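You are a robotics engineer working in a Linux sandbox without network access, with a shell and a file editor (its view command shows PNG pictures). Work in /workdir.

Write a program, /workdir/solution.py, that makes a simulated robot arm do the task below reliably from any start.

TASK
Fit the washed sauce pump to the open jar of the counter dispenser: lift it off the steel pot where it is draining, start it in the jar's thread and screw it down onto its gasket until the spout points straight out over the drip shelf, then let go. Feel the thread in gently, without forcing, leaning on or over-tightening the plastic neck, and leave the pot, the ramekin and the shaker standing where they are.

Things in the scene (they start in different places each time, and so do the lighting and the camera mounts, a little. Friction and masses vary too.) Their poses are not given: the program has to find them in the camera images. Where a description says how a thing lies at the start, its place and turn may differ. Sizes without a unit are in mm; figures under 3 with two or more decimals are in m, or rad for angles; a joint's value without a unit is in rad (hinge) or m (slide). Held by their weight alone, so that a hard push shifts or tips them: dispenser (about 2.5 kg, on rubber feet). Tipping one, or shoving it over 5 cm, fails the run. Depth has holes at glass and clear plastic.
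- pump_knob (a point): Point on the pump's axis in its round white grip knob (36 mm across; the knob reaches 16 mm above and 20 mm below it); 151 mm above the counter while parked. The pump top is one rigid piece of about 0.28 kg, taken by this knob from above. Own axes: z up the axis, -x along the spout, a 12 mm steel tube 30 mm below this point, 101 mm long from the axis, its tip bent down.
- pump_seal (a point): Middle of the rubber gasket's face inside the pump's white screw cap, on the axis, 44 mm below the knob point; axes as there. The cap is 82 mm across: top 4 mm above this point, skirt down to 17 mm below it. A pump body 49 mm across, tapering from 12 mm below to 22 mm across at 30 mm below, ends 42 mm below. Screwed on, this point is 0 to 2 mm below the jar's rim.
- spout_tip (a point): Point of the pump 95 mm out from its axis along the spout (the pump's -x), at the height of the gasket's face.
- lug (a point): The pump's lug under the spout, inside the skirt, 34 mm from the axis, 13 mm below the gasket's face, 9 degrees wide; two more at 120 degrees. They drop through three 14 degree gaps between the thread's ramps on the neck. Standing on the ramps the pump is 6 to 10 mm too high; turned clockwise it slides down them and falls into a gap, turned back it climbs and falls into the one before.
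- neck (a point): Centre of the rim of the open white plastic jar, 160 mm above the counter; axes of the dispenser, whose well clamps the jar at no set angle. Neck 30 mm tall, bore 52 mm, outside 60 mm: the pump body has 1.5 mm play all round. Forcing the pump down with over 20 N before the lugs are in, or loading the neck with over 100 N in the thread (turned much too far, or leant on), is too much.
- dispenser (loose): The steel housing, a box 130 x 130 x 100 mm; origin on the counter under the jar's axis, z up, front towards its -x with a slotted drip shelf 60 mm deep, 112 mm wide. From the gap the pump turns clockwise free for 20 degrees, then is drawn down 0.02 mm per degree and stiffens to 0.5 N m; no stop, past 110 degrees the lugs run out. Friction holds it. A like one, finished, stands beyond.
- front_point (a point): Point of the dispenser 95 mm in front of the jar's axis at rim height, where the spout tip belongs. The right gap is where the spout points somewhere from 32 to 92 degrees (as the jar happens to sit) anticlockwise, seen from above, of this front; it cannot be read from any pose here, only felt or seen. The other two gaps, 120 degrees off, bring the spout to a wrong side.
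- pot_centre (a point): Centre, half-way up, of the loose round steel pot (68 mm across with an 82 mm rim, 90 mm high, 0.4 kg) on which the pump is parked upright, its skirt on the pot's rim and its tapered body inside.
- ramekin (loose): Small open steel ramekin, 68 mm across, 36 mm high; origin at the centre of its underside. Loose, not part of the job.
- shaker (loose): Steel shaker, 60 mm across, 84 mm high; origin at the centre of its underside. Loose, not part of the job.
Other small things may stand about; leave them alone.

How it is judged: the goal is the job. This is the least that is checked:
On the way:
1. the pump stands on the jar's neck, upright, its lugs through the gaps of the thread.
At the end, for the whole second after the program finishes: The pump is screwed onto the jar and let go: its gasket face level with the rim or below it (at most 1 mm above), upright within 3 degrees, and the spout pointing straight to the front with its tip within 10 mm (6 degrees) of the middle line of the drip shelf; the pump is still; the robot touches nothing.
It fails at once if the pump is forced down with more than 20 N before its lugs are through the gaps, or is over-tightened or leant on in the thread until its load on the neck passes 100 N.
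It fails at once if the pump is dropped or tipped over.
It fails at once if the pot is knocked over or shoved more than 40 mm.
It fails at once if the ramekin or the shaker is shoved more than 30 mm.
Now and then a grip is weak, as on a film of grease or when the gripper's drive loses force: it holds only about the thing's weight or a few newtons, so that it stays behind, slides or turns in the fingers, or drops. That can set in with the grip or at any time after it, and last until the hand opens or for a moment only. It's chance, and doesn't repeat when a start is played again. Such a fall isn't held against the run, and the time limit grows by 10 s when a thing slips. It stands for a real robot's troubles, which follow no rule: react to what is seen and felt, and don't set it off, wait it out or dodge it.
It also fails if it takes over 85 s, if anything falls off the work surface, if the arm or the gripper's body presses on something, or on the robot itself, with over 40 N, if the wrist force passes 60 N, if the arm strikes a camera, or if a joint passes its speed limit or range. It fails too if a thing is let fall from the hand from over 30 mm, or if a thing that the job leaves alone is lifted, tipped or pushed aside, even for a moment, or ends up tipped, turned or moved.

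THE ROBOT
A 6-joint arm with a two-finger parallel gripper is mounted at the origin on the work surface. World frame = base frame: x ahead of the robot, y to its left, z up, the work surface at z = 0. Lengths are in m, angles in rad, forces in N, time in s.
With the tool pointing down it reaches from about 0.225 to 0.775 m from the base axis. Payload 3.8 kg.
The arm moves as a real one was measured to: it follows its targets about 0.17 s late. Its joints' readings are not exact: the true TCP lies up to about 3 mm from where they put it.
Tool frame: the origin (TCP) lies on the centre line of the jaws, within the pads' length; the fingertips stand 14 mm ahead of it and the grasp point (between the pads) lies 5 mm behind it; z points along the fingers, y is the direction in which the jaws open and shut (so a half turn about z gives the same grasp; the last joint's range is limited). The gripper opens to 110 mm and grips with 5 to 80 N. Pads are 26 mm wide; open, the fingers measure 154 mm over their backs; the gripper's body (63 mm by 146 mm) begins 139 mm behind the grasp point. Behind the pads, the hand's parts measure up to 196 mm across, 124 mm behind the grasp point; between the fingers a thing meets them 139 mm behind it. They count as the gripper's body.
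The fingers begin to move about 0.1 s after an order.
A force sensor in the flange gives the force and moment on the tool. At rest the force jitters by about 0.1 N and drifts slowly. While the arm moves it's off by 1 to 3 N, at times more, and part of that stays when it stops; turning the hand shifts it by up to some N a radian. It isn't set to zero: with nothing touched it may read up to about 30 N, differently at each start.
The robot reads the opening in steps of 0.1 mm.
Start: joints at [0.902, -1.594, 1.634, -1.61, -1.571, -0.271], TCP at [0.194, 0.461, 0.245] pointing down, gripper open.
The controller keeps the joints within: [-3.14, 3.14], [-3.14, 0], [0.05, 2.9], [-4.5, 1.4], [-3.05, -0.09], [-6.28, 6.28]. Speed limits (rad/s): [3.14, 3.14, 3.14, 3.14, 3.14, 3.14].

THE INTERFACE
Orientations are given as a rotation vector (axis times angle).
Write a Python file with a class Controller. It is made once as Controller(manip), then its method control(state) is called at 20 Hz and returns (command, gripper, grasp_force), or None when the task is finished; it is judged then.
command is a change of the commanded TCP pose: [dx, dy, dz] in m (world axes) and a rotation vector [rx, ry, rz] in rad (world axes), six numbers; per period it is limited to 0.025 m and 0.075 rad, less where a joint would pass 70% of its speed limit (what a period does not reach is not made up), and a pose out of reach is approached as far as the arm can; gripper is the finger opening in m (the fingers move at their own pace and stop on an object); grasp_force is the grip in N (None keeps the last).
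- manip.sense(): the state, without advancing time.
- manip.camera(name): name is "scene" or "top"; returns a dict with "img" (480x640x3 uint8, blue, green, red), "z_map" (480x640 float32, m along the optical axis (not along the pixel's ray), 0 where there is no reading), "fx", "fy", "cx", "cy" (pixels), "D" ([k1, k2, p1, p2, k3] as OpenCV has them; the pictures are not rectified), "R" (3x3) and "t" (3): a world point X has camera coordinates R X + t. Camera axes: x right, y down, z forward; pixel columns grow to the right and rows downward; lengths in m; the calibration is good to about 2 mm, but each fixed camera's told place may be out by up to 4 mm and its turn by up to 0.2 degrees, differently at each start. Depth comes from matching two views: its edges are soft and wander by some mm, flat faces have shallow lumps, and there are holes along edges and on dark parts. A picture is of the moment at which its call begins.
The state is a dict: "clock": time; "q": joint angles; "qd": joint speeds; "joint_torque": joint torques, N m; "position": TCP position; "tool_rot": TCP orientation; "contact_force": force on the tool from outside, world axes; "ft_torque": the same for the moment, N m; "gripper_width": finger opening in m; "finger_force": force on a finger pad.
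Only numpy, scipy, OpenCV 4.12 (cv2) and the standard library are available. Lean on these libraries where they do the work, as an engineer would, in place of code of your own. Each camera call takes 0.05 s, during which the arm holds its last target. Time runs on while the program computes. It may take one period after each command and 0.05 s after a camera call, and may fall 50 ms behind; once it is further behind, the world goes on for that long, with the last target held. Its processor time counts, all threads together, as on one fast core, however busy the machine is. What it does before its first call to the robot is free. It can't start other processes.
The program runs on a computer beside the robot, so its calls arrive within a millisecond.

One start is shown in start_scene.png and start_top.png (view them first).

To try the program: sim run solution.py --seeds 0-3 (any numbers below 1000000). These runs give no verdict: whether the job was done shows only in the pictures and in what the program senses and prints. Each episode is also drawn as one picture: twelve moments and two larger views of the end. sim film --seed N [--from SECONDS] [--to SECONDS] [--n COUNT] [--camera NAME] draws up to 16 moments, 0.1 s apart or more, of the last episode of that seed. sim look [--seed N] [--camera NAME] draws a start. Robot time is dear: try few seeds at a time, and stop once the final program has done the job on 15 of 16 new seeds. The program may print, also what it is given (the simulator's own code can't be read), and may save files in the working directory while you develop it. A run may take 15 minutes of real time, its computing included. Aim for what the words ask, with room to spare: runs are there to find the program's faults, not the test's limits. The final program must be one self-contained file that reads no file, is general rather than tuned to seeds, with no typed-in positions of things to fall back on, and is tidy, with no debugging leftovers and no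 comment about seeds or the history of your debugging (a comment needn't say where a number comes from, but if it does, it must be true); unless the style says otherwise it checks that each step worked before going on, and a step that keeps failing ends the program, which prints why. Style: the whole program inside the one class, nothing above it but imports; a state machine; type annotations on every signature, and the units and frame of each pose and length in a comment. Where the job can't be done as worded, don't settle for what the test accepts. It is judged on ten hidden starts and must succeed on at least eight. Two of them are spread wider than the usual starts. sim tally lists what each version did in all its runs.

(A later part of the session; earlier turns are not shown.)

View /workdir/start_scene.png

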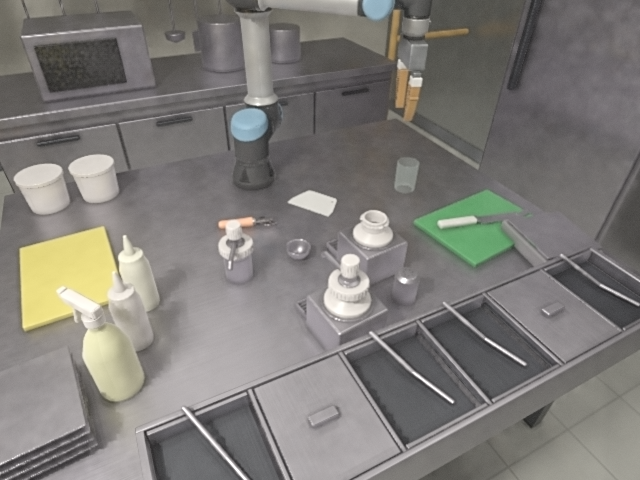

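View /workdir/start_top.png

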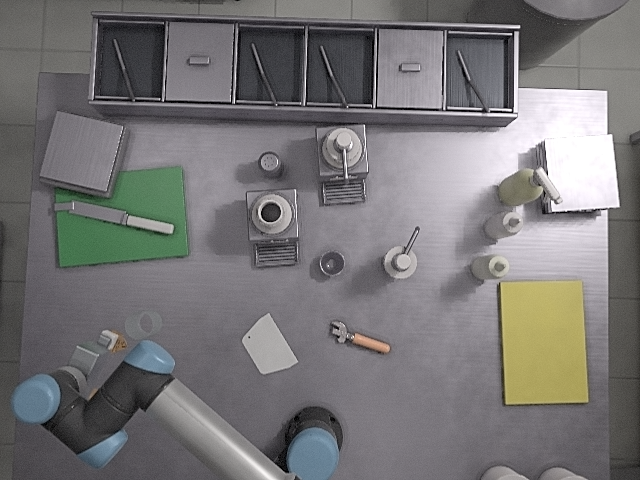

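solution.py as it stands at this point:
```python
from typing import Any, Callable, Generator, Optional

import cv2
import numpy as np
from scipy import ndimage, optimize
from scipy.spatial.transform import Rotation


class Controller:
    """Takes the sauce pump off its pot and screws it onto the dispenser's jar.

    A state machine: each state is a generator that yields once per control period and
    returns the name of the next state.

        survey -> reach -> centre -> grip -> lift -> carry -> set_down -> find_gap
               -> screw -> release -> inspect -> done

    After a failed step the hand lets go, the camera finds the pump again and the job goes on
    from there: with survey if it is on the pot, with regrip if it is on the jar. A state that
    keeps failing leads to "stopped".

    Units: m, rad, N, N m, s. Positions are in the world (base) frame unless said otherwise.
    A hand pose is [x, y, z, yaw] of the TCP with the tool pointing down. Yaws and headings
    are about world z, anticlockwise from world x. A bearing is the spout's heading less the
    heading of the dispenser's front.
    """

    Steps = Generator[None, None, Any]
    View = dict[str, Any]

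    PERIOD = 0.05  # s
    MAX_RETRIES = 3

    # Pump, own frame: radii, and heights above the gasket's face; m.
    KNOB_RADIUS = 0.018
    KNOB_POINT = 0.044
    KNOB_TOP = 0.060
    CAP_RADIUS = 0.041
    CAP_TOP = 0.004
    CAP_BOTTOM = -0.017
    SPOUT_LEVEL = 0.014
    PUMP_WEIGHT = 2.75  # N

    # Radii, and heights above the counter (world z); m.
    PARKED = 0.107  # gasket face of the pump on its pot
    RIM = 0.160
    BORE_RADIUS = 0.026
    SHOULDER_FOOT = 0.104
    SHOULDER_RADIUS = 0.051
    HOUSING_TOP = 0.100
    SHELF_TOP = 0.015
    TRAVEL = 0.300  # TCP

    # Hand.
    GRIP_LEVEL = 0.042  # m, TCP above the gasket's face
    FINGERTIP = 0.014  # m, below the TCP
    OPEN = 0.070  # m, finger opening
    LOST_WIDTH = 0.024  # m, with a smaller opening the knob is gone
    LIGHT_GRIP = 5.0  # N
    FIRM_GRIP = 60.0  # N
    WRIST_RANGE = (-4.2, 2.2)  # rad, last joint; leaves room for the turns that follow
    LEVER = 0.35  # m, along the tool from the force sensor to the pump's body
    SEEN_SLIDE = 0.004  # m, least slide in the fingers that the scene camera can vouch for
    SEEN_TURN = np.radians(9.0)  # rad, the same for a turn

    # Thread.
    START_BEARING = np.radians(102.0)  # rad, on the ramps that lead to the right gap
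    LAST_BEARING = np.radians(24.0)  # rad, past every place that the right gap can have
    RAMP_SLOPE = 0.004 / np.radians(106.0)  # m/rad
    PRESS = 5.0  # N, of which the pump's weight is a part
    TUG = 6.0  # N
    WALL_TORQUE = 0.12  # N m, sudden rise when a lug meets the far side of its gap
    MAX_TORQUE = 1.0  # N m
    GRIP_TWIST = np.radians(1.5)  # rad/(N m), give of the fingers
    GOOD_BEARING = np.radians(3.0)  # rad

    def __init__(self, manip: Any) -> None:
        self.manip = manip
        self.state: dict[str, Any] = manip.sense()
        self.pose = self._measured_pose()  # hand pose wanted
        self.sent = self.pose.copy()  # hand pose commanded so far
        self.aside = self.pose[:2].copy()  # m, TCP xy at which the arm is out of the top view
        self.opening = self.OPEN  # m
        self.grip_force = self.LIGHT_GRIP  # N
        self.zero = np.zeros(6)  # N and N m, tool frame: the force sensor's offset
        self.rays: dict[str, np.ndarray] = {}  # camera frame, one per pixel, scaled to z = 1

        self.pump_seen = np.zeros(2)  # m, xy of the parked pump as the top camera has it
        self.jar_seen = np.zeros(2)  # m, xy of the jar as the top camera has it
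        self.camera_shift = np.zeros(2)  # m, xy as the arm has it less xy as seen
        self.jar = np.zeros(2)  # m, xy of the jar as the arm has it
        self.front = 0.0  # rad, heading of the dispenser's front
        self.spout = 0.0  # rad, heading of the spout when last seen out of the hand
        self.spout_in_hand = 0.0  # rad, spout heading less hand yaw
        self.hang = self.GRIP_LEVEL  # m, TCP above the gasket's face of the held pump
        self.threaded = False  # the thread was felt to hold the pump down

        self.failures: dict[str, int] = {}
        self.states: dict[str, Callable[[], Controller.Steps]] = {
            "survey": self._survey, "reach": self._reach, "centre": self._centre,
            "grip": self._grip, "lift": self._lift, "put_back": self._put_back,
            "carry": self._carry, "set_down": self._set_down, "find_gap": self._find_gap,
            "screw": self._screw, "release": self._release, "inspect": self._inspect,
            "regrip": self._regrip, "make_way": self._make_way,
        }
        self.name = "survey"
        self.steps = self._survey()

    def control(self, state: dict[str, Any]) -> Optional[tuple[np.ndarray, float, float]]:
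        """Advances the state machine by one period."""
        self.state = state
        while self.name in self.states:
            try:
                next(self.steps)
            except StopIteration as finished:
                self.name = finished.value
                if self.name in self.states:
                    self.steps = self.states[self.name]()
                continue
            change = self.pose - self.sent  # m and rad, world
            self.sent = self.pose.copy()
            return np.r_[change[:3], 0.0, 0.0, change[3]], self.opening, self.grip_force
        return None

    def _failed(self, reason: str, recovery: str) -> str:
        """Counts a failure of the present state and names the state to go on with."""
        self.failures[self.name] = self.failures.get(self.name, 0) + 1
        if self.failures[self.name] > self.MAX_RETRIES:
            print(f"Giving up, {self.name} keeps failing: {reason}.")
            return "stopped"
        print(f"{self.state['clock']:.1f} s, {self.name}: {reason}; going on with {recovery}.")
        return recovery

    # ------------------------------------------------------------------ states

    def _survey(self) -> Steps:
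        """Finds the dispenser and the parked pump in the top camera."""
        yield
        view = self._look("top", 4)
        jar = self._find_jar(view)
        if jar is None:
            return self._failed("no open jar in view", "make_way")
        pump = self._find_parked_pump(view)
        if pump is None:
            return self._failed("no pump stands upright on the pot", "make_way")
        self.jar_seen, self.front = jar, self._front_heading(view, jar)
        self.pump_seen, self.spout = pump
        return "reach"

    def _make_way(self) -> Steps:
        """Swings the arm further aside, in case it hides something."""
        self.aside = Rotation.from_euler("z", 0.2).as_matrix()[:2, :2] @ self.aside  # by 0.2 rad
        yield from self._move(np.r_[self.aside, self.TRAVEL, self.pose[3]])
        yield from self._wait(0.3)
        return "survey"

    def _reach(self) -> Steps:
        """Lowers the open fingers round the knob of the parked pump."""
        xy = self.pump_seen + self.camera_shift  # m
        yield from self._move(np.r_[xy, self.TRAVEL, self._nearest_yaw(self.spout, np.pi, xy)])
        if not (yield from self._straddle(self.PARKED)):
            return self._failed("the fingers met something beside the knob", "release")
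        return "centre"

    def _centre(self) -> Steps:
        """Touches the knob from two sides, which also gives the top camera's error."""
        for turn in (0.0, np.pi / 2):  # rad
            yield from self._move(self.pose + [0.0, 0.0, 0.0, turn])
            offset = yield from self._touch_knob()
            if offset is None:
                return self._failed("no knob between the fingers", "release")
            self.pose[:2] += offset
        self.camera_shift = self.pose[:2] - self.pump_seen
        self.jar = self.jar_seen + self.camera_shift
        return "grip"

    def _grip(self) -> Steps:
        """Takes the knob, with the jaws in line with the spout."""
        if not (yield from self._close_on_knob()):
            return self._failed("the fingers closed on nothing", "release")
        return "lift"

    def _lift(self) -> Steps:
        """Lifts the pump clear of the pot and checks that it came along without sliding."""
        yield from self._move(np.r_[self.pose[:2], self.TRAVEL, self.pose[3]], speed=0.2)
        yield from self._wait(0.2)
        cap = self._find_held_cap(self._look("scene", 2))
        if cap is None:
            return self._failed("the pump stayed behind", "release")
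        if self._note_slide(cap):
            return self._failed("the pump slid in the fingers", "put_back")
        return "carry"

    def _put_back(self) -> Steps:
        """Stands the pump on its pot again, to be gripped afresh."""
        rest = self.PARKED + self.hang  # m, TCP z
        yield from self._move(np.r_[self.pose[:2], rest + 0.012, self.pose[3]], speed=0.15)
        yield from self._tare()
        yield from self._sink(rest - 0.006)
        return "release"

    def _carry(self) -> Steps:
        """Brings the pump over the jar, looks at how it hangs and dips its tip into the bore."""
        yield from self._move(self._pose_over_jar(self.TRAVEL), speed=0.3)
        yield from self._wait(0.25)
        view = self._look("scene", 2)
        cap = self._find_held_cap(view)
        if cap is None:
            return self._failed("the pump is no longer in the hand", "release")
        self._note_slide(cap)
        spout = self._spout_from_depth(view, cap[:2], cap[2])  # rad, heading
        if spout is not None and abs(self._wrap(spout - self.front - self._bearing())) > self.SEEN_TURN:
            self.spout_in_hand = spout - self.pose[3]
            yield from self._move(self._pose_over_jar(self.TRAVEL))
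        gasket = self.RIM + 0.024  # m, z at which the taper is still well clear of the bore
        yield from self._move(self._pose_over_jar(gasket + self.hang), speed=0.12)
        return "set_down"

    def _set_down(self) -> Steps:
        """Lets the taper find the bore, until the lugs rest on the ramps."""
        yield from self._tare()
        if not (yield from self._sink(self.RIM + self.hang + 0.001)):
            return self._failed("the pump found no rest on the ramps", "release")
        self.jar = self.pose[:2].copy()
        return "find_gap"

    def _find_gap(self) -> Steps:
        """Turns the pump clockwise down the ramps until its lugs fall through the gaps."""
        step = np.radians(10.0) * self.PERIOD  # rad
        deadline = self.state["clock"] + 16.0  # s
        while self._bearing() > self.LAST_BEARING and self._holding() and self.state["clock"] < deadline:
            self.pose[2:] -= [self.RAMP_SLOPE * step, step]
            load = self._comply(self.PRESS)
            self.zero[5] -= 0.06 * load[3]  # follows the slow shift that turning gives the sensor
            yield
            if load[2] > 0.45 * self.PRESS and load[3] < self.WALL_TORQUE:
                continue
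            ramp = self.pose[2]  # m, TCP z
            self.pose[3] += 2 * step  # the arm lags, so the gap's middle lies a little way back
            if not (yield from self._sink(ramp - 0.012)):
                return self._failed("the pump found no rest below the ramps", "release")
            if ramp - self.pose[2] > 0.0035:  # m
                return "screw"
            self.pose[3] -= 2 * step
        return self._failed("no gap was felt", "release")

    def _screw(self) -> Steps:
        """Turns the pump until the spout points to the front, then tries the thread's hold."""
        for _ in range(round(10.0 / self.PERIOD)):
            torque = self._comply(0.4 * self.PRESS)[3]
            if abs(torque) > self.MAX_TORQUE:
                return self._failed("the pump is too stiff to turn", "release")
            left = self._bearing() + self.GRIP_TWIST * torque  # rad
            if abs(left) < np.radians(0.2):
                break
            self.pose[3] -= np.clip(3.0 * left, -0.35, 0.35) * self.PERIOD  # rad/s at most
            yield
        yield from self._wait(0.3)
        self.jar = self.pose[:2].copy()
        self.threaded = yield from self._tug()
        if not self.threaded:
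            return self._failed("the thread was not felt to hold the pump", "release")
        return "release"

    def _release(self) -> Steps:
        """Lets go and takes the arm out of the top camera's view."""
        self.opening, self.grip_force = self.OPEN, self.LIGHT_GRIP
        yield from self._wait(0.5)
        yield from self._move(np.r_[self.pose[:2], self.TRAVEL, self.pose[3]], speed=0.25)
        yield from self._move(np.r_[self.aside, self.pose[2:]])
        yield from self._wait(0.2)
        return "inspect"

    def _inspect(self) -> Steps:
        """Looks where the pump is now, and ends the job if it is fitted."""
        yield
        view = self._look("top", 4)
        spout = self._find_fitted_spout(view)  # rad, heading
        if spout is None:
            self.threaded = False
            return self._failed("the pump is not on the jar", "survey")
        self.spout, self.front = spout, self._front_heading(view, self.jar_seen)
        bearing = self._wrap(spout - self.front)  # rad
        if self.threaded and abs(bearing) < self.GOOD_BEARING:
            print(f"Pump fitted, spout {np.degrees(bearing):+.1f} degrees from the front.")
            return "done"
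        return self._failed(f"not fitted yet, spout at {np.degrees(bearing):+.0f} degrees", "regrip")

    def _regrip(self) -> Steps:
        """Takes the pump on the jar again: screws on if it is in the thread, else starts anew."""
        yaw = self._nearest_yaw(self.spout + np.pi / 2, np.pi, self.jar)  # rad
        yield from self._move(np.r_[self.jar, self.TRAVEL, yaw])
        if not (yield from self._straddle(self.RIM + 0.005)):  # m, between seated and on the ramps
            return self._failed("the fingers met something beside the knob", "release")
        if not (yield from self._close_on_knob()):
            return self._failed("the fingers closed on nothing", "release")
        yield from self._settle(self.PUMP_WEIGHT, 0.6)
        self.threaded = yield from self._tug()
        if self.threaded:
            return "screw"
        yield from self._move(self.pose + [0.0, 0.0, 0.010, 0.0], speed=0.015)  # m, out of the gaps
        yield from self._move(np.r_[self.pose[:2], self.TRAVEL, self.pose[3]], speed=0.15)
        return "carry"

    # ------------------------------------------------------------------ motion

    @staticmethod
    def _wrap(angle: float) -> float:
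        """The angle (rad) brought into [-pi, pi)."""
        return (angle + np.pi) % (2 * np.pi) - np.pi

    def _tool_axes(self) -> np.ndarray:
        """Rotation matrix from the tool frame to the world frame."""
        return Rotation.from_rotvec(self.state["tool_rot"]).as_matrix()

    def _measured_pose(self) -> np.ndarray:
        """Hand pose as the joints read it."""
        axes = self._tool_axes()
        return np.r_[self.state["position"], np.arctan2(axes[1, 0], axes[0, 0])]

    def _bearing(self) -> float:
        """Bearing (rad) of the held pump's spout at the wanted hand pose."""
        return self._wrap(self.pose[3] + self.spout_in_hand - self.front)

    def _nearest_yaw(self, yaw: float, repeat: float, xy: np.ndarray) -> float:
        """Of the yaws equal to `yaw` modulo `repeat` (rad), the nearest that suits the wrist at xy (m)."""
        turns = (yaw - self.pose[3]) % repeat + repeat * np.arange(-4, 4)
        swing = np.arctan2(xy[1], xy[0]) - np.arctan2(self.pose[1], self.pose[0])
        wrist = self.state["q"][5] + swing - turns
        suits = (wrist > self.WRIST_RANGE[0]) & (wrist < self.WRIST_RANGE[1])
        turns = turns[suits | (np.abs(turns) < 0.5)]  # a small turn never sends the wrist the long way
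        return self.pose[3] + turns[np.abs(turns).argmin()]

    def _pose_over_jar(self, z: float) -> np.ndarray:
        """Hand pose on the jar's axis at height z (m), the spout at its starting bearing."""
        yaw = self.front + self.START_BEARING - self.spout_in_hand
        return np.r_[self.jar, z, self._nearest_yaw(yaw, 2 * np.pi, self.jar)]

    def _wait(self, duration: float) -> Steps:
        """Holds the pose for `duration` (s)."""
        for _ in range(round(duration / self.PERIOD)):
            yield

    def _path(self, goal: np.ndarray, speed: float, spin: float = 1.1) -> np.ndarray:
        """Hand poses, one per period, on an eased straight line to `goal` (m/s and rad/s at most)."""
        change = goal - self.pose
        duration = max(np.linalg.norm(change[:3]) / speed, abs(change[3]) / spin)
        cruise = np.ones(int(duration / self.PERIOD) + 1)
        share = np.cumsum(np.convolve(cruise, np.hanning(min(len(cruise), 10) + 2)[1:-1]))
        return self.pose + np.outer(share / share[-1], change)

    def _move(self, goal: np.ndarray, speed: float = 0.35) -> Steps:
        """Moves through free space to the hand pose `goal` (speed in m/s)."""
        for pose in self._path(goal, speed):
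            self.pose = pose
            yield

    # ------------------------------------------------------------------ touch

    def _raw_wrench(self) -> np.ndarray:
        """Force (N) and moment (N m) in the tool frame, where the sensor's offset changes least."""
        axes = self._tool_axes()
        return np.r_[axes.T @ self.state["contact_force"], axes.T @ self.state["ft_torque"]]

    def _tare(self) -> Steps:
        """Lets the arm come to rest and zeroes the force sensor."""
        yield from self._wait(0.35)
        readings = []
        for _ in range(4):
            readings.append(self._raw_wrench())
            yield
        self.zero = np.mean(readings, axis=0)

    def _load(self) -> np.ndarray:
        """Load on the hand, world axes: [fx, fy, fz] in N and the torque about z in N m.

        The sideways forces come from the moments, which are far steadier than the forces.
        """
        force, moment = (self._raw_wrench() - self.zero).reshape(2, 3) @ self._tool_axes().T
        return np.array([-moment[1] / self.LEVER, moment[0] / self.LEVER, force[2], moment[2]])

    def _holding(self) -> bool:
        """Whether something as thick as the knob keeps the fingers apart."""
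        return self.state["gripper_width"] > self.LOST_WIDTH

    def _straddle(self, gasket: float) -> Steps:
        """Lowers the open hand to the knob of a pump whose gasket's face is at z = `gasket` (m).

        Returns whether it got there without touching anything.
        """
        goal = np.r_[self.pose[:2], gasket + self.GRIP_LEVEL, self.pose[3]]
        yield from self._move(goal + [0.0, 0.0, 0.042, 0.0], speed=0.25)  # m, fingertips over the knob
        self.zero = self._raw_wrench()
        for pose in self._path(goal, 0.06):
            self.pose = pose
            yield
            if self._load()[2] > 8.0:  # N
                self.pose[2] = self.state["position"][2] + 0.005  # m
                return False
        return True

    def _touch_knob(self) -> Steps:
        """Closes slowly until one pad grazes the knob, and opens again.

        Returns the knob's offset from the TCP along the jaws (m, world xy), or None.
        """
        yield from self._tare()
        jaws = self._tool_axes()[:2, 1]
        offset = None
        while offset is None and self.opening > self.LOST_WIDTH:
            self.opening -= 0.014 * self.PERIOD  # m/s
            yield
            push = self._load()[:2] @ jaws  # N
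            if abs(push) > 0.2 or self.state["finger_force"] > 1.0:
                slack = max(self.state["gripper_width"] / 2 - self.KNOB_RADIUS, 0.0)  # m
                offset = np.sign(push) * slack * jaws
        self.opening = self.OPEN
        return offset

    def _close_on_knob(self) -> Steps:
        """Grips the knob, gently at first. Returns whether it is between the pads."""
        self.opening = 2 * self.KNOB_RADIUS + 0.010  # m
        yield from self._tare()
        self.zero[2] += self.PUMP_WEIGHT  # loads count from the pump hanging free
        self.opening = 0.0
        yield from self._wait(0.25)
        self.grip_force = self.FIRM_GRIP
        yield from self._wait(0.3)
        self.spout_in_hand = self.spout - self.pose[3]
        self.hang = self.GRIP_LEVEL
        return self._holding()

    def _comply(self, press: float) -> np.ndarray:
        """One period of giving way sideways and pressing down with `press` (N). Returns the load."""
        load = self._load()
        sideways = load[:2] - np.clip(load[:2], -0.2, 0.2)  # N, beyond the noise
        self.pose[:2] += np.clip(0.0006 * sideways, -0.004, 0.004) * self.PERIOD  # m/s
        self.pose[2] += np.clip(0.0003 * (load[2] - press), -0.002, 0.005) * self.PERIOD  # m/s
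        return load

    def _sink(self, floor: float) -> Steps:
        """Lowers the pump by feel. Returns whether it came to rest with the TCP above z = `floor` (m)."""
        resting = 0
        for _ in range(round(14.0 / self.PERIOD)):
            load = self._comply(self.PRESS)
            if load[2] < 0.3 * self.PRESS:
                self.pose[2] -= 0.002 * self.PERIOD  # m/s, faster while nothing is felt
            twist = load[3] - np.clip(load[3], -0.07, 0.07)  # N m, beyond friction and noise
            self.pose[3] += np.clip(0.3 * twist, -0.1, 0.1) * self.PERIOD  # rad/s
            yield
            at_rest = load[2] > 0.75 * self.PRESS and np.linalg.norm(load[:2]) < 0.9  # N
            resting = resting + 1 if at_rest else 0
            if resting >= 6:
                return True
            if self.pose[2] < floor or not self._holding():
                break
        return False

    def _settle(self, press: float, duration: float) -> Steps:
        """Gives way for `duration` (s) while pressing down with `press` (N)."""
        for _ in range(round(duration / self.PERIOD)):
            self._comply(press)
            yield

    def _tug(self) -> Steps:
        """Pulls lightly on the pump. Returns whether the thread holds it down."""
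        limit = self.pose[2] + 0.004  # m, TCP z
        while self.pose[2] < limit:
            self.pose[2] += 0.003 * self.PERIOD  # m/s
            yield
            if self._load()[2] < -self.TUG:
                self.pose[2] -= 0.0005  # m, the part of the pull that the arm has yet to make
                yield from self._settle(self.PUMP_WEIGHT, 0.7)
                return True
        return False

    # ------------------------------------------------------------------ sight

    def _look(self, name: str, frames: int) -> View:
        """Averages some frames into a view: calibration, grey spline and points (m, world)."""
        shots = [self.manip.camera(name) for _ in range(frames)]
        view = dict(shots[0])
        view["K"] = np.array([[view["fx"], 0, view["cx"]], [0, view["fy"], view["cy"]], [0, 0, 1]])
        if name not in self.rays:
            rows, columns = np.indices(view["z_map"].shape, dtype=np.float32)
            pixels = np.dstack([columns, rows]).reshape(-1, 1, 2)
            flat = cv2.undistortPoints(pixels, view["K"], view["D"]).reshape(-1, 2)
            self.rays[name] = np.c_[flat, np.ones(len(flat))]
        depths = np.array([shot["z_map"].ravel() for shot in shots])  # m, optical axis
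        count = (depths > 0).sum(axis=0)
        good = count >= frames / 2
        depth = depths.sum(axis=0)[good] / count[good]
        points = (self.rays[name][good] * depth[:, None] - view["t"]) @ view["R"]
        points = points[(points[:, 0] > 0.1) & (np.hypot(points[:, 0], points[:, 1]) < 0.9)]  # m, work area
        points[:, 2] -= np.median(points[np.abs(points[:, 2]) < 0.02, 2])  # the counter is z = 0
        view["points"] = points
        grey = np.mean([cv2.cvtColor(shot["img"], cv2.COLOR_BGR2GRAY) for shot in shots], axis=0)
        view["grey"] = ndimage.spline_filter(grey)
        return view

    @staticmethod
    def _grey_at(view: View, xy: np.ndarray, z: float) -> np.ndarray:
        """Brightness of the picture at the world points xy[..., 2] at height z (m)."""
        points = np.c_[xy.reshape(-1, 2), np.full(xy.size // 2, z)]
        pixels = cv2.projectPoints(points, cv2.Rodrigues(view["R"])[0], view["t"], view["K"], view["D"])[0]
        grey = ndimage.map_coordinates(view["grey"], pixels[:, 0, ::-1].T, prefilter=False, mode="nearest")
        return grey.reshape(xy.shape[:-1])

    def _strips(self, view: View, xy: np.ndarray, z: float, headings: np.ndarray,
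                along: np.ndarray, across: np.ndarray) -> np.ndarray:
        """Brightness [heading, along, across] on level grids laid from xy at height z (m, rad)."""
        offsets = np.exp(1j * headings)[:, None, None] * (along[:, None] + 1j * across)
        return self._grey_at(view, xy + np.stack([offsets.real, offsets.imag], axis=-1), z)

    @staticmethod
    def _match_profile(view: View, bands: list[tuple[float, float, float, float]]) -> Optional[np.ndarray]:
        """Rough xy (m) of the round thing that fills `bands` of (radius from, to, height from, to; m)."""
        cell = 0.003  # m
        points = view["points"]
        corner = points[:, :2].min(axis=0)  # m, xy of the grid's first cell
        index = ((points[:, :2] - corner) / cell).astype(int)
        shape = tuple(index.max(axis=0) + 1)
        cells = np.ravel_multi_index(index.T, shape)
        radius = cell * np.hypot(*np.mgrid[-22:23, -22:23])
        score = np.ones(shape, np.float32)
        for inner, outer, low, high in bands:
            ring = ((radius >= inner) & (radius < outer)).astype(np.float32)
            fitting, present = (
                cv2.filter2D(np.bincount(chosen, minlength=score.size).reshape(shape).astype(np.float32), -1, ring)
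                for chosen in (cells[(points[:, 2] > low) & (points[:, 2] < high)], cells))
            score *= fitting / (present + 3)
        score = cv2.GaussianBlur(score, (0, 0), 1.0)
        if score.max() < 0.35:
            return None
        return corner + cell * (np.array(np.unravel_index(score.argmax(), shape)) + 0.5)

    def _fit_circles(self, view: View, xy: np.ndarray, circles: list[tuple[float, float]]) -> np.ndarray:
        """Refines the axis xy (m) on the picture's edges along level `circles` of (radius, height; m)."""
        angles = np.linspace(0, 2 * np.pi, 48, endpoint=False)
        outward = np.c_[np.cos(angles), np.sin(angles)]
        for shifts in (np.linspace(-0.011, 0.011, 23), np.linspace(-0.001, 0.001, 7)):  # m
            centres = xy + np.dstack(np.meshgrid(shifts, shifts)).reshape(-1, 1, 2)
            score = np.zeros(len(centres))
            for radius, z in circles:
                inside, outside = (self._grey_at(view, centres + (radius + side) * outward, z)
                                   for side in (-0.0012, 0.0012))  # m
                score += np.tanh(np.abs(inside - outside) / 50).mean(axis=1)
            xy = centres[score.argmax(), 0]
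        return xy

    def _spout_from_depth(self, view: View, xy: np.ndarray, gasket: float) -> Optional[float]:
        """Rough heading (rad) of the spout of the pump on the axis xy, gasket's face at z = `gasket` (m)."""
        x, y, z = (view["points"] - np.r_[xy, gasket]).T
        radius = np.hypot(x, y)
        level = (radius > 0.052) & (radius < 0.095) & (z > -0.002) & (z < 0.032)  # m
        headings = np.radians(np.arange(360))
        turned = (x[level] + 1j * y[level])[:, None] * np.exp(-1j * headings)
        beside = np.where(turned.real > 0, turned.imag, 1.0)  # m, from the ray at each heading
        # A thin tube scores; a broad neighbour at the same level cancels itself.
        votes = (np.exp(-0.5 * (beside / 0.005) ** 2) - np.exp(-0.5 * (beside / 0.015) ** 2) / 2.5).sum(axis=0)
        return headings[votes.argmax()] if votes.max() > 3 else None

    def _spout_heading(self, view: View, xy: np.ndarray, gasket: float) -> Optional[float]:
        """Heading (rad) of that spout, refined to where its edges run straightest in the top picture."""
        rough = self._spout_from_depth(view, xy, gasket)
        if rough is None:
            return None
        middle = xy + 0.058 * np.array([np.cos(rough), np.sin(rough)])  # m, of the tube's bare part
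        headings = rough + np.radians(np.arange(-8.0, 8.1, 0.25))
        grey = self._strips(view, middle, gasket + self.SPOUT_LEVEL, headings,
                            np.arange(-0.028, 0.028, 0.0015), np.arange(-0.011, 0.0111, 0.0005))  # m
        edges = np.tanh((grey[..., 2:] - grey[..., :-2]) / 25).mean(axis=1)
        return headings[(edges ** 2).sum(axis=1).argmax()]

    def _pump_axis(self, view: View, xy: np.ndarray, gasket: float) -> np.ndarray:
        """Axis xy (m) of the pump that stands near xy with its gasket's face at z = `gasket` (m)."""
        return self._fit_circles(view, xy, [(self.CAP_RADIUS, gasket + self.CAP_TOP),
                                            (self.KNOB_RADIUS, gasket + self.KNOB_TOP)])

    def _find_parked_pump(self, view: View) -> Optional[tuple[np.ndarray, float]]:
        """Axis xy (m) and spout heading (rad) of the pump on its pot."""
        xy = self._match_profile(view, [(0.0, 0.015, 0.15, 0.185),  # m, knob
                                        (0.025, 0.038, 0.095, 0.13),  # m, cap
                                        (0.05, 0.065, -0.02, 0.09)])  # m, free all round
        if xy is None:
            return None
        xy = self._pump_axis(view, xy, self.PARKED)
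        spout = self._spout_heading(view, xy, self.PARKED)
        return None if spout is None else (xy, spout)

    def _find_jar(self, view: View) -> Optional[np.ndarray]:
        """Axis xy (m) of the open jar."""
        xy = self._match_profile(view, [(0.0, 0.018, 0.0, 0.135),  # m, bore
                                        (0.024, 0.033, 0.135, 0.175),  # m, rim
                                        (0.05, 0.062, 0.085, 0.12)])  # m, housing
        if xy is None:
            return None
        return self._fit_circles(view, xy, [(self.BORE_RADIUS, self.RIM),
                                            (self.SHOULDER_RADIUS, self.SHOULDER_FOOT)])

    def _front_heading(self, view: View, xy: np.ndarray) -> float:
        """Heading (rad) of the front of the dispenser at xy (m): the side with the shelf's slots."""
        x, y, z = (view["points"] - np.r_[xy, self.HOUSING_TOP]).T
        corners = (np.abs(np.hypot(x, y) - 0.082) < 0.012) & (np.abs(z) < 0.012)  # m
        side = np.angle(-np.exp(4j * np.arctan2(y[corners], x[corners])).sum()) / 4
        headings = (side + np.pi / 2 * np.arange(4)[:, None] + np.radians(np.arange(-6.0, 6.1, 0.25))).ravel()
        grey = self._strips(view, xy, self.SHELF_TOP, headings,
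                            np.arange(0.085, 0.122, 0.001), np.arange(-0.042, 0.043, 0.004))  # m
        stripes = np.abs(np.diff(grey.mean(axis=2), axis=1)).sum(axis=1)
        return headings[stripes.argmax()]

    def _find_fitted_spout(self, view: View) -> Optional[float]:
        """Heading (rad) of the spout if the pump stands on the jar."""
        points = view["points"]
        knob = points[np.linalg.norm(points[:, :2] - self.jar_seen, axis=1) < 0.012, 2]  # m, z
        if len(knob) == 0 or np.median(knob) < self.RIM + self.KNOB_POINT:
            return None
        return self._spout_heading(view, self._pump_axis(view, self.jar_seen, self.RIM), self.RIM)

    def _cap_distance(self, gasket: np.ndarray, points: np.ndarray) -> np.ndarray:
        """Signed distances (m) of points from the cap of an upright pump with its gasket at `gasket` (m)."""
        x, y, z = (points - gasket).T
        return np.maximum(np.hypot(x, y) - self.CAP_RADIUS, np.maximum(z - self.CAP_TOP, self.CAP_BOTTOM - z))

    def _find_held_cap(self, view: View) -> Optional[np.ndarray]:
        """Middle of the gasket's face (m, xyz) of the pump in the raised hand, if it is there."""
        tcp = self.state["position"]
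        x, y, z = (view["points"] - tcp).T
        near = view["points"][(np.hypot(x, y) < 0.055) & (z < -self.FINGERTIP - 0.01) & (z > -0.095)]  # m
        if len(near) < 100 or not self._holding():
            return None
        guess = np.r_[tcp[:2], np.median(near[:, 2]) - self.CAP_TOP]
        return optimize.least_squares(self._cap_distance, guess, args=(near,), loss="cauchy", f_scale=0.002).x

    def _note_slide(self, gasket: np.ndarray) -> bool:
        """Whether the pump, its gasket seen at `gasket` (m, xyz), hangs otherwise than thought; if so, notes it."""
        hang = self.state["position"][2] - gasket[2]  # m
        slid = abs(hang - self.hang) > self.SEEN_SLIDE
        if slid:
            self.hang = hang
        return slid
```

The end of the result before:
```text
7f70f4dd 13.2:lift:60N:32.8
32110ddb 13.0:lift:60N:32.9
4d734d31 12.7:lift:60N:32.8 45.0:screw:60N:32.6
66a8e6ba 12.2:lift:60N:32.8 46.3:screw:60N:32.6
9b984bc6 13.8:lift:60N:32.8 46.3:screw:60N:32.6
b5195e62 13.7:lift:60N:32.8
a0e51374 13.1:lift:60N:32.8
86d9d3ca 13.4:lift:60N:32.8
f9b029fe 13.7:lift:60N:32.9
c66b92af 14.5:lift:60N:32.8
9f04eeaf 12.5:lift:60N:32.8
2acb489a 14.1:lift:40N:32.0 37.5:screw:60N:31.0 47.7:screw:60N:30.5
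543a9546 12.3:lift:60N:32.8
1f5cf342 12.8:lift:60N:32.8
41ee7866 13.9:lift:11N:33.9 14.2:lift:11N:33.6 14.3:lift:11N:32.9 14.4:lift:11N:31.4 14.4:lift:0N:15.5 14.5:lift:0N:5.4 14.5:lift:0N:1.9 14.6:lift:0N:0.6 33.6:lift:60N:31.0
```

```bash
cd /workdir; python3 - <<'E'
t=open('solution.py').read()
def rep(a,b):
    global t
    assert t.count(a)==1,a
    t=t.replace(a,b)
rep("""            self.pose[3] += 2 * step  # the arm lags, so the gap's middle lies a little way back
""","")
rep("""            self.pose[3] -= 2 * step
""","")
rep("WRIST_RANGE = (-4.2, 2.2)  # rad, last joint; leaves room for the turns that follow","WRIST_RANGE = (-6.0, 2.0)  # rad, last joint; leaves room to screw down and to swing aside")
a=t.index("    def _nearest_yaw"); b=t.index("    def _pose_over_jar")
t=t[:a]+'''    def _wrist_at(self, xy: np.ndarray) -> float:
        """Angle (rad) that the last joint would have with the TCP at xy (m) and the yaw unchanged."""
        return self.state["q"][5] + np.arctan2(xy[1], xy[0]) - np.arctan2(self.pose[1], self.pose[0])

    def _nearest_yaw(self, yaw: float, repeat: float, xy: np.ndarray, spare: float = 0.0) -> float:
        """Of the yaws equal to `yaw` modulo `repeat` (rad), the nearest that suits the wrist at xy (m).

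        `spare` (rad) is kept free for a further anticlockwise turn.
        """
        turns = (yaw - self.pose[3]) % repeat + repeat * np.arange(-4, 4)
        wrist = self._wrist_at(xy) - turns
        turns = turns[(wrist > self.WRIST_RANGE[0] + spare) & (wrist < self.WRIST_RANGE[1])]
        return self.pose[3] + turns[np.abs(turns).argmin()]

'''+t[b:]
rep('''    def _pose_over_jar(self, z: float) -> np.ndarray:
        """Hand pose on the jar's axis at height z (m), the spout at its starting bearing."""''','''    def _pose_over_jar(self) -> np.ndarray:
        """Hand pose on the jar's axis at travel height, the spout at its starting bearing."""''')
rep("np.r_[self.jar, z, self._nearest","np.r_[self.jar, self.TRAVEL, self._nearest")
t=t.replace("self._pose_over_jar(self.TRAVEL)","self._pose_over_jar()")
rep("self._move(self._pose_over_jar(gasket + self.hang), speed=0.12)","self._move(np.r_[self.jar, gasket + self.hang, self.pose[3]], speed=0.12)")
rep("""        yield from self._move(np.r_[xy, self.TRAVEL, self._nearest_yaw(self.spout, np.pi, xy)])
""","""        yaw = self._nearest_yaw(self.spout, np.pi, xy, spare=np.pi / 2)  # rad
        yield from self._move(np.r_[xy, self.TRAVEL, yaw])
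""")
rep("""        for turn in (0.0, np.pi / 2):  # rad
""","""        # The quarter turn goes the way that leaves the wrist more room at the jar.
        wrist = self._wrist_at(self.jar_seen) - self._wrap(self.front + self.START_BEARING - self.spout)
        for turn in (0.0, np.copysign(np.pi / 2, wrist - np.mean(self.WRIST_RANGE))):  # rad
""")
rep('''            return self._failed("the fingers closed on nothing", "release")
        return "lift"
''','''            return self._failed("the fingers closed on nothing", "release")
        if not self._gripping_firmly():
            return self._failed("the grip lacks its force", "grip")
        return "lift"
''')
rep('''            return self._failed("the pump slid in the fingers", "put_back")
''','''            return self._failed("the pump slid in the fingers", "put_back")
        if not self._gripping_firmly():
            return self._failed("the grip lost its force", "put_back")
''')
rep('''        """Takes the pump on the jar again: screws on if it is in the thread, else starts anew."""
''','''        """Lowers the open fingers round the knob of the pump on the jar."""
''')
rep('''        if not (yield from self._close_on_knob()):
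            return self._failed("the fingers closed on nothing", "release")
        yield from self._settle''','''        return "regrip"

    def _regrip(self) -> Steps:
        """Takes the pump on the jar again: screws on if it is in the thread, else starts anew."""
        if not (yield from self._close_on_knob()):
            return self._failed("the fingers closed on nothing", "release")
        if not self._gripping_firmly():
            return self._failed("the grip lacks its force", "regrip")
        yield from self._settle''')
rep('''    def _regrip(self) -> Steps:
        """Lowers''','''    def _return(self) -> Steps:
        """Lowers''')
rep('''degrees", "regrip")''','''degrees", "return")''')
rep('''"regrip": self._regrip, "make_way"''','''"return": self._return, "regrip": self._regrip, "make_way"''')
rep("with regrip if it is on the jar. A state that\n    keeps","with return and regrip if it is on the jar.\n    A state that keeps")
rep('''    def _straddle(''','''    def _gripping_firmly(self) -> bool:
        """Whether the pads press with about the force that was ordered."""
        return self.state["finger_force"] > 0.85 * self.FIRM_GRIP

    def _straddle(''')
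rep("""        self.opening = 2 * self.KNOB_RADIUS + 0.010  # m
""","""        self.opening, self.grip_force = 2 * self.KNOB_RADIUS + 0.012, self.LIGHT_GRIP  # m, N
""")
open('solution.py','w').write(t)
E
cat > dev/inj.sh <<'E'
cd /workdir; cat solution.py dev/hook.py > dev/run_$1.py; cat >> dev/run_$1.py <<P

_B2=Controller
class Controller(_B2):
    mode='$1'; used=0
    def _grip(s):
        if s.mode=='slide' and not s.used:
            s.used=1; yield from s._move(s.pose+[0,0,.009,0])
        r=yield from super()._grip(); return r
    def _carry(s):
        if s.mode=='turn' and not s.used:
            s.used=1; s.spout_in_hand+=.5
        r=yield from super()._carry(); return r
    def control(s,st):
        r=super().control(st)
        if r and s.mode in('ramp','turn') and s.used<3:
            if s.name==('find_gap' if s.mode=='ramp' else 'screw'): s.used=2; r=(r[0],.0358,r[2])
            elif s.used==2 and s.name=='release': s.used=3
            elif s.used==2: r=(r[0],.0358,r[2])
        return r
P
sim run dev/run_$1.py --seeds $2
E
bash dev/inj.sh slide 9 > dev/a.txt & bash dev/inj.sh ramp 1 > dev/b.txt & bash dev/inj.sh turn 0 > dev/c.txt; wait; cat dev/[abc].txt
```

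```text
seed 9: ran (64.64 s, 0.59 s of it while the program computed)
  peaks (forces smoothed over 0.04 s; joint_speed as a share of its limit): {'wrist_N': 11.57, 'joint_speed': 0.39}
  printed:
    log ad6a8c16
      held 49.3 -1.0
    13.9 s, lift: the pump slid in the fingers; going on with put_back.
      19.7 release h=-51.5 b=66.0 w=32.4 [ 0.34  0.14  4.16 -0.02] [ -9.7 282. ]
    23.4 s, inspect: the pump is not on the jar; going on with survey.
      held 40.9 -0.2
      38.7 carry h=98.0 b=66.2 w=32.8 [-0.01  0.05 -0.84  0.  ] [-6.6 -1.4]
      held 41.2 0.9
      41.6 set_down h=24.0 b=102.0 w=32.8 [ 0.06  0.02 -1.49  0.03] [0. 0.]
      47.9 find_gap h=6.7 b=101.5 w=32.8 [-0.2   0.14  5.03  0.01] [-0.3  0.1]
      52.9 screw h=-0.1 b=75.7 w=32.8 [-0.29  0.23  4.98 -0.06] [-0.8  0.8]
      59.0 release h=-0.1 b=-0.5 w=32.8 [-0.95  0.33  2.42  0.4 ] [-0.4  0.9]
    Pump fitted, spout -0.8 degrees from the front.
seed 9 drawn, picture: /workdir/pics/film_26_9.png
1 run
seed 1: ran (73.38 s, 0.53 s of it while the program computed)
  peaks (forces smoothed over 0.04 s; joint_speed as a share of its limit): {'wrist_N': 10.91, 'joint_speed': 0.5}
  printed:
    log bbfbeae9
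      held 42.5 -2.8
      14.1 carry h=98.0 b=147.9 w=32.8 [-0.06  0.05 -0.54 -0.  ] [ 2.4 -3.5]
      held 41.2 1.2
      17.5 set_down h=24.0 b=102.0 w=32.8 [-0.06  0.05 -0.81  0.01] [-0.  0.]
      26.7 find_gap h=6.8 b=101.5 w=32.8 [-0.33  0.13  5.22  0.01] [-0.8 -3.5]
    34.5 s, find_gap: no gap was felt; going on with release.
      34.5 release h=0.8 b=23.5 w=35.8 [-0.12  0.47  4.24 -0.01] [-1.3 -2.8]
    38.4 s, inspect: not fitted yet, spout at +102 degrees; going on with return.
      48.1 carry h=98.0 b=102.0 w=32.9 [-0.    0.05 -0.33  0.01] [ 2.4 -3.5]
      held 39.3 2.1
      49.6 set_down h=24.0 b=102.0 w=32.9 [-0.01  0.04 -1.28 -0.  ] [-0.8 -3.5]
      56.3 find_gap h=4.6 b=101.5 w=32.9 [-0.28  0.23  4.88 -0.03] [-1.1 -3.3]
      62.3 screw h=-2.2 b=64.6 w=32.9 [-0.17  0.16  4.85 -0.03] [-1.  -3.8]
      67.8 release h=-2.1 b=-0.1 w=32.9 [-1.11  0.33  2.16  0.16] [-0.3 -3.8]
    Pump fitted, spout +0.1 degrees from the front.
seed 1 drawn, picture: /workdir/pics/film_27_1.png
1 run
seed 0: ran (71.66 s, 0.46 s of it while the program computed)
  peaks (forces smoothed over 0.04 s; joint_speed as a share of its limit): {'wrist_N': 11.7, 'joint_speed': 0.5}
  printed:
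    log 832fea62
      held 41.1 None
      14.9 carry h=98.0 b=19.3 w=32.8 [ 0.02 -0.   -0.99 -0.01] [-3.6 -2.9]
      held 41.4 -28.7
      19.2 set_down h=24.0 b=102.0 w=32.8 [ 0.13 -0.18 -0.42 -0.03] [0. 0.]
      26.0 find_gap h=6.1 b=101.5 w=32.8 [-0.34 -0.28  5.47  0.  ] [-1.2 -0.3]
      29.4 screw h=-0.2 b=91.0 w=32.8 [-0.32 -0.08  5.07 -0.04] [-2.1 -0.3]
    36.4 s, screw: the thread was not felt to hold the pump; going on with release.
      36.4 release h=6.0 b=0.2 w=35.8 [ 0.04  0.06  2.52 -0.  ] [-2.1 -0.4]
    39.6 s, inspect: not fitted yet, spout at +91 degrees; going on with return.
      48.7 carry h=98.0 b=91.4 w=32.6 [ 0.1   0.1  -0.44  0.01] [-3.6 -2.9]
      held 46.5 0.3
      50.4 set_down h=24.0 b=102.0 w=32.6 [ 0.03  0.04 -1.53  0.01] [-2.1 -0.4]
      56.5 find_gap h=6.6 b=101.5 w=32.6 [-0.66 -0.25  5.16 -0.  ] [-2.2 -0.4]
      59.9 screw h=0.4 b=91.9 w=32.6 [-0.35 -0.16  4.77 -0.01] [-2.5 -0.7]
      66.8 release h=0.2 b=-0.7 w=32.6 [-1.2  -0.23  2.24  0.51] [-2.2 -1. ]
    Pump fitted, spout +0.3 degrees from the front.
seed 0 drawn, picture: /workdir/pics/film_28_0.png
1 run
```

```bash
cd /workdir; sed -i 's/TRAVEL = 0.300  # TCP/TRAVEL = 0.315  # TCP; the carried pump passes over a finished dispenser/' solution.py; cat > dev/v5.py <<'E'
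import sys,glob,pickle,numpy as np,os
sys.path.insert(0,'/workdir'); from solution import Controller
c=Controller.__new__(Controller); seen=set()
for f in sorted(glob.glob('/workdir/logs/*_1_top.view')):
    v=pickle.load(open(f,'rb'))[0]; j=c._find_jar(v); fr=c._front_heading(v,j); p,_=c._find_parked_pump(v)
    k=tuple(j.round(2))
    if k in seen: continue
    seen.add(k); P=v['points']; P=P[(P[:,2]>.145)&(np.hypot(*(P[:,:2]-j).T)>.06)&(np.hypot(*(P[:,:2]-p).T)>.04)]
    a=fr+np.radians(np.arange(0,103,2)); T=j+.101*np.c_[np.cos(a),np.sin(a)]
    d=np.sort(np.linalg.norm(P[:,None,:2]-T,axis=2),axis=0)[3]; print(j.round(3),p.round(3),round(np.degrees(fr)),'clear mm',round(d.min()*1e3),'at',2*d.argmin())
E
python3 dev/v5.py; awk 'length>120' solution.py; sed -n 8,260p solution.py
```

```text
[ 0.559 -0.208] [0.537 0.249] 170 clear mm 140 at 80
[0.492 0.249] [ 0.467 -0.281] 192 clear mm 119 at 0
[ 0.498 -0.182] [0.609 0.139] 183 clear mm 129 at 68
[0.593 0.193] [ 0.503 -0.277] 161 clear mm 138 at 102
[0.522 0.129] [ 0.534 -0.278] 163 clear mm 151 at 102
[ 0.632 -0.323] [0.38 0.31] 167 clear mm 62 at 102
[ 0.546 -0.109] [0.427 0.265] 198 clear mm 218 at 58
[0.544 0.214] [ 0.567 -0.157] 161 clear mm 159 at 2
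[ 0.45  -0.305] [0.479 0.186] 171 clear mm 23 at 72
[0.508 0.201] [ 0.554 -0.311] 163 clear mm 135 at 0
[ 0.494 -0.205] [0.484 0.077] 191 clear mm 128 at 78
[0.532 0.202] [ 0.499 -0.2  ] 175 clear mm 114 at 102
[0.527 0.153] [ 0.496 -0.365] 166 clear mm 135 at 102
[ 0.603 -0.141] [0.619 0.166] 169 clear mm 186 at 0

class Controller:
    """Takes the sauce pump off its pot and screws it onto the dispenser's jar.

    A state machine: each state is a generator that yields once per control period and
    returns the name of the next state.

        survey -> reach -> centre -> grip -> lift -> carry -> set_down -> find_gap
               -> screw -> release -> inspect -> done

    After a failed step the hand lets go, the camera finds the pump again and the job goes on
    from there: with survey if it is on the pot, with return and regrip if it is on the jar.
    A state that keeps failing leads to "stopped".

    Units: m, rad, N, N m, s. Positions are in the world (base) frame unless said otherwise.
    A hand pose is [x, y, z, yaw] of the TCP with the tool pointing down. Yaws and headings
    are about world z, anticlockwise from world x. A bearing is the spout's heading less the
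    heading of the dispenser's front.
    """

    Steps = Generator[None, None, Any]
    View = dict[str, Any]

    PERIOD = 0.05  # s
    MAX_RETRIES = 3

    # Pump, own frame: radii, and heights above the gasket's face; m.
    KNOB_RADIUS = 0.018
    KNOB_POINT = 0.044
    KNOB_TOP = 0.060
    CAP_RADIUS = 0.041
    CAP_TOP = 0.004
    CAP_BOTTOM = -0.017
    SPOUT_LEVEL = 0.014
    PUMP_WEIGHT = 2.75  # N

    # Radii, and heights above the counter (world z); m.
    PARKED = 0.107  # gasket face of the pump on its pot
    RIM = 0.160
    BORE_RADIUS = 0.026
    SHOULDER_FOOT = 0.104
    SHOULDER_RADIUS = 0.051
    HOUSING_TOP = 0.100
    SHELF_TOP = 0.015
    TRAVEL = 0.315  # TCP; the carried pump passes over a finished dispenser

    # Hand.
    GRIP_LEVEL = 0.042  # m, TCP above the gasket's face
    FINGERTIP = 0.014  # m, below the TCP
    OPEN = 0.070  # m, finger opening
    LOST_WIDTH = 0.024  # m, with a smaller opening the knob is gone
    LIGHT_GRIP = 5.0  # N
    FIRM_GRIP = 60.0  # N
    WRIST_RANGE = (-6.0, 2.0)  # rad, last joint; leaves room to screw down and to swing aside
    LEVER = 0.35  # m, along the tool from the force sensor to the pump's body
    SEEN_SLIDE = 0.004  # m, least slide in the fingers that the scene camera can vouch for
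    SEEN_TURN = np.radians(9.0)  # rad, the same for a turn

    # Thread.
    START_BEARING = np.radians(102.0)  # rad, on the ramps that lead to the right gap
    LAST_BEARING = np.radians(24.0)  # rad, past every place that the right gap can have
    RAMP_SLOPE = 0.004 / np.radians(106.0)  # m/rad
    PRESS = 5.0  # N, of which the pump's weight is a part
    TUG = 6.0  # N
    WALL_TORQUE = 0.12  # N m, sudden rise when a lug meets the far side of its gap
    MAX_TORQUE = 1.0  # N m
    GRIP_TWIST = np.radians(1.5)  # rad/(N m), give of the fingers
    GOOD_BEARING = np.radians(3.0)  # rad

    def __init__(self, manip: Any) -> None:
        self.manip = manip
        self.state: dict[str, Any] = manip.sense()
        self.pose = self._measured_pose()  # hand pose wanted
        self.sent = self.pose.copy()  # hand pose commanded so far
        self.aside = self.pose[:2].copy()  # m, TCP xy at which the arm is out of the top view
        self.opening = self.OPEN  # m
        self.grip_force = self.LIGHT_GRIP  # N
        self.zero = np.zeros(6)  # N and N m, tool frame: the force sensor's offset
        self.rays: dict[str, np.ndarray] = {}  # camera frame, one per pixel, scaled to z = 1

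        self.pump_seen = np.zeros(2)  # m, xy of the parked pump as the top camera has it
        self.jar_seen = np.zeros(2)  # m, xy of the jar as the top camera has it
        self.camera_shift = np.zeros(2)  # m, xy as the arm has it less xy as seen
        self.jar = np.zeros(2)  # m, xy of the jar as the arm has it
        self.front = 0.0  # rad, heading of the dispenser's front
        self.spout = 0.0  # rad, heading of the spout when last seen out of the hand
        self.spout_in_hand = 0.0  # rad, spout heading less hand yaw
        self.hang = self.GRIP_LEVEL  # m, TCP above the gasket's face of the held pump
        self.threaded = False  # the thread was felt to hold the pump down

        self.failures: dict[str, int] = {}
        self.states: dict[str, Callable[[], Controller.Steps]] = {
            "survey": self._survey, "reach": self._reach, "centre": self._centre,
            "grip": self._grip, "lift": self._lift, "put_back": self._put_back,
            "carry": self._carry, "set_down": self._set_down, "find_gap": self._find_gap,
            "screw": self._screw, "release": self._release, "inspect": self._inspect,
            "return": self._return, "regrip": self._regrip, "make_way": self._make_way,
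        }
        self.name = "survey"
        self.steps = self._survey()

    def control(self, state: dict[str, Any]) -> Optional[tuple[np.ndarray, float, float]]:
        """Advances the state machine by one period."""
        self.state = state
        while self.name in self.states:
            try:
                next(self.steps)
            except StopIteration as finished:
                self.name = finished.value
                if self.name in self.states:
                    self.steps = self.states[self.name]()
                continue
            change = self.pose - self.sent  # m and rad, world
            self.sent = self.pose.copy()
            return np.r_[change[:3], 0.0, 0.0, change[3]], self.opening, self.grip_force
        return None

    def _failed(self, reason: str, recovery: str) -> str:
        """Counts a failure of the present state and names the state to go on with."""
        self.failures[self.name] = self.failures.get(self.name, 0) + 1
        if self.failures[self.name] > self.MAX_RETRIES:
            print(f"Giving up, {self.name} keeps failing: {reason}.")
            return "stopped"
        print(f"{self.state['clock']:.1f} s, {self.name}: {reason}; going on with {recovery}.")
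        return recovery

    # ------------------------------------------------------------------ states

    def _survey(self) -> Steps:
        """Finds the dispenser and the parked pump in the top camera."""
        yield
        view = self._look("top", 4)
        jar = self._find_jar(view)
        if jar is None:
            return self._failed("no open jar in view", "make_way")
        pump = self._find_parked_pump(view)
        if pump is None:
            return self._failed("no pump stands upright on the pot", "make_way")
        self.jar_seen, self.front = jar, self._front_heading(view, jar)
        self.pump_seen, self.spout = pump
        return "reach"

    def _make_way(self) -> Steps:
        """Swings the arm further aside, in case it hides something."""
        self.aside = Rotation.from_euler("z", 0.2).as_matrix()[:2, :2] @ self.aside  # by 0.2 rad
        yield from self._move(np.r_[self.aside, self.TRAVEL, self.pose[3]])
        yield from self._wait(0.3)
        return "survey"

    def _reach(self) -> Steps:
        """Lowers the open fingers round the knob of the parked pump."""
        xy = self.pump_seen + self.camera_shift  # m
        yaw = self._nearest_yaw(self.spout, np.pi, xy, spare=np.pi / 2)  # rad
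        yield from self._move(np.r_[xy, self.TRAVEL, yaw])
        if not (yield from self._straddle(self.PARKED)):
            return self._failed("the fingers met something beside the knob", "release")
        return "centre"

    def _centre(self) -> Steps:
        """Touches the knob from two sides, which also gives the top camera's error."""
        # The quarter turn goes the way that leaves the wrist more room at the jar.
        wrist = self._wrist_at(self.jar_seen) - self._wrap(self.front + self.START_BEARING - self.spout)
        for turn in (0.0, np.copysign(np.pi / 2, wrist - np.mean(self.WRIST_RANGE))):  # rad
            yield from self._move(self.pose + [0.0, 0.0, 0.0, turn])
            offset = yield from self._touch_knob()
            if offset is None:
                return self._failed("no knob between the fingers", "release")
            self.pose[:2] += offset
        self.camera_shift = self.pose[:2] - self.pump_seen
        self.jar = self.jar_seen + self.camera_shift
        return "grip"

    def _grip(self) -> Steps:
        """Takes the knob, with the jaws in line with the spout."""
        if not (yield from self._close_on_knob()):
            return self._failed("the fingers closed on nothing", "release")
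        if not self._gripping_firmly():
            return self._failed("the grip lacks its force", "grip")
        return "lift"

    def _lift(self) -> Steps:
        """Lifts the pump clear of the pot and checks that it came along without sliding."""
        yield from self._move(np.r_[self.pose[:2], self.TRAVEL, self.pose[3]], speed=0.2)
        yield from self._wait(0.2)
        cap = self._find_held_cap(self._look("scene", 2))
        if cap is None:
            return self._failed("the pump stayed behind", "release")
        if self._note_slide(cap):
            return self._failed("the pump slid in the fingers", "put_back")
        if not self._gripping_firmly():
            return self._failed("the grip lost its force", "put_back")
        return "carry"

    def _put_back(self) -> Steps:
        """Stands the pump on its pot again, to be gripped afresh."""
        rest = self.PARKED + self.hang  # m, TCP z
        yield from self._move(np.r_[self.pose[:2], rest + 0.012, self.pose[3]], speed=0.15)
        yield from self._tare()
        yield from self._sink(rest - 0.006)
        return "release"

    def _carry(self) -> Steps:
        """Brings the pump over the jar, looks at how it hangs and dips its tip into the bore."""
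        yield from self._move(self._pose_over_jar(), speed=0.3)
        yield from self._wait(0.25)
        view = self._look("scene", 2)
        cap = self._find_held_cap(view)
        if cap is None:
            return self._failed("the pump is no longer in the hand", "release")
        self._note_slide(cap)
        spout = self._spout_from_depth(view, cap[:2], cap[2])  # rad, heading
        if spout is not None and abs(self._wrap(spout - self.front - self._bearing())) > self.SEEN_TURN:
            self.spout_in_hand = spout - self.pose[3]
            yield from self._move(self._pose_over_jar())
        gasket = self.RIM + 0.024  # m, z at which the taper is still well clear of the bore
        yield from self._move(np.r_[self.jar, gasket + self.hang, self.pose[3]], speed=0.12)
        return "set_down"

    def _set_down(self) -> Steps:
        """Lets the taper find the bore, until the lugs rest on the ramps."""
        yield from self._tare()
        if not (yield from self._sink(self.RIM + self.hang + 0.001)):
            return self._failed("the pump found no rest on the ramps", "release")
        self.jar = self.pose[:2].copy()
        return "find_gap"

    def _find_gap(self) -> Steps:
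        """Turns the pump clockwise down the ramps until its lugs fall through the gaps."""
        step = np.radians(10.0) * self.PERIOD  # rad
        deadline = self.state["clock"] + 16.0  # s
        while self._bearing() > self.LAST_BEARING and self._holding() and self.state["clock"] < deadline:
            self.pose[2:] -= [self.RAMP_SLOPE * step, step]
            load = self._comply(self.PRESS)
            self.zero[5] -= 0.06 * load[3]  # follows the slow shift that turning gives the sensor
            yield
            if load[2] > 0.45 * self.PRESS and load[3] < self.WALL_TORQUE:
                continue
            ramp = self.pose[2]  # m, TCP z
            if not (yield from self._sink(ramp - 0.012)):
                return self._failed("the pump found no rest below the ramps", "release")
            if ramp - self.pose[2] > 0.0035:  # m
                return "screw"
        return self._failed("no gap was felt", "release")

    def _screw(self) -> Steps:
        """Turns the pump until the spout points to the front, then tries the thread's hold."""
        for _ in range(round(10.0 / self.PERIOD)):
            torque = self._comply(0.4 * self.PRESS)[3]
            if abs(torque) > self.MAX_TORQUE:
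                return self._failed("the pump is too stiff to turn", "release")
            left = self._bearing() + self.GRIP_TWIST * torque  # rad
            if abs(left) < np.radians(0.2):
                break
```

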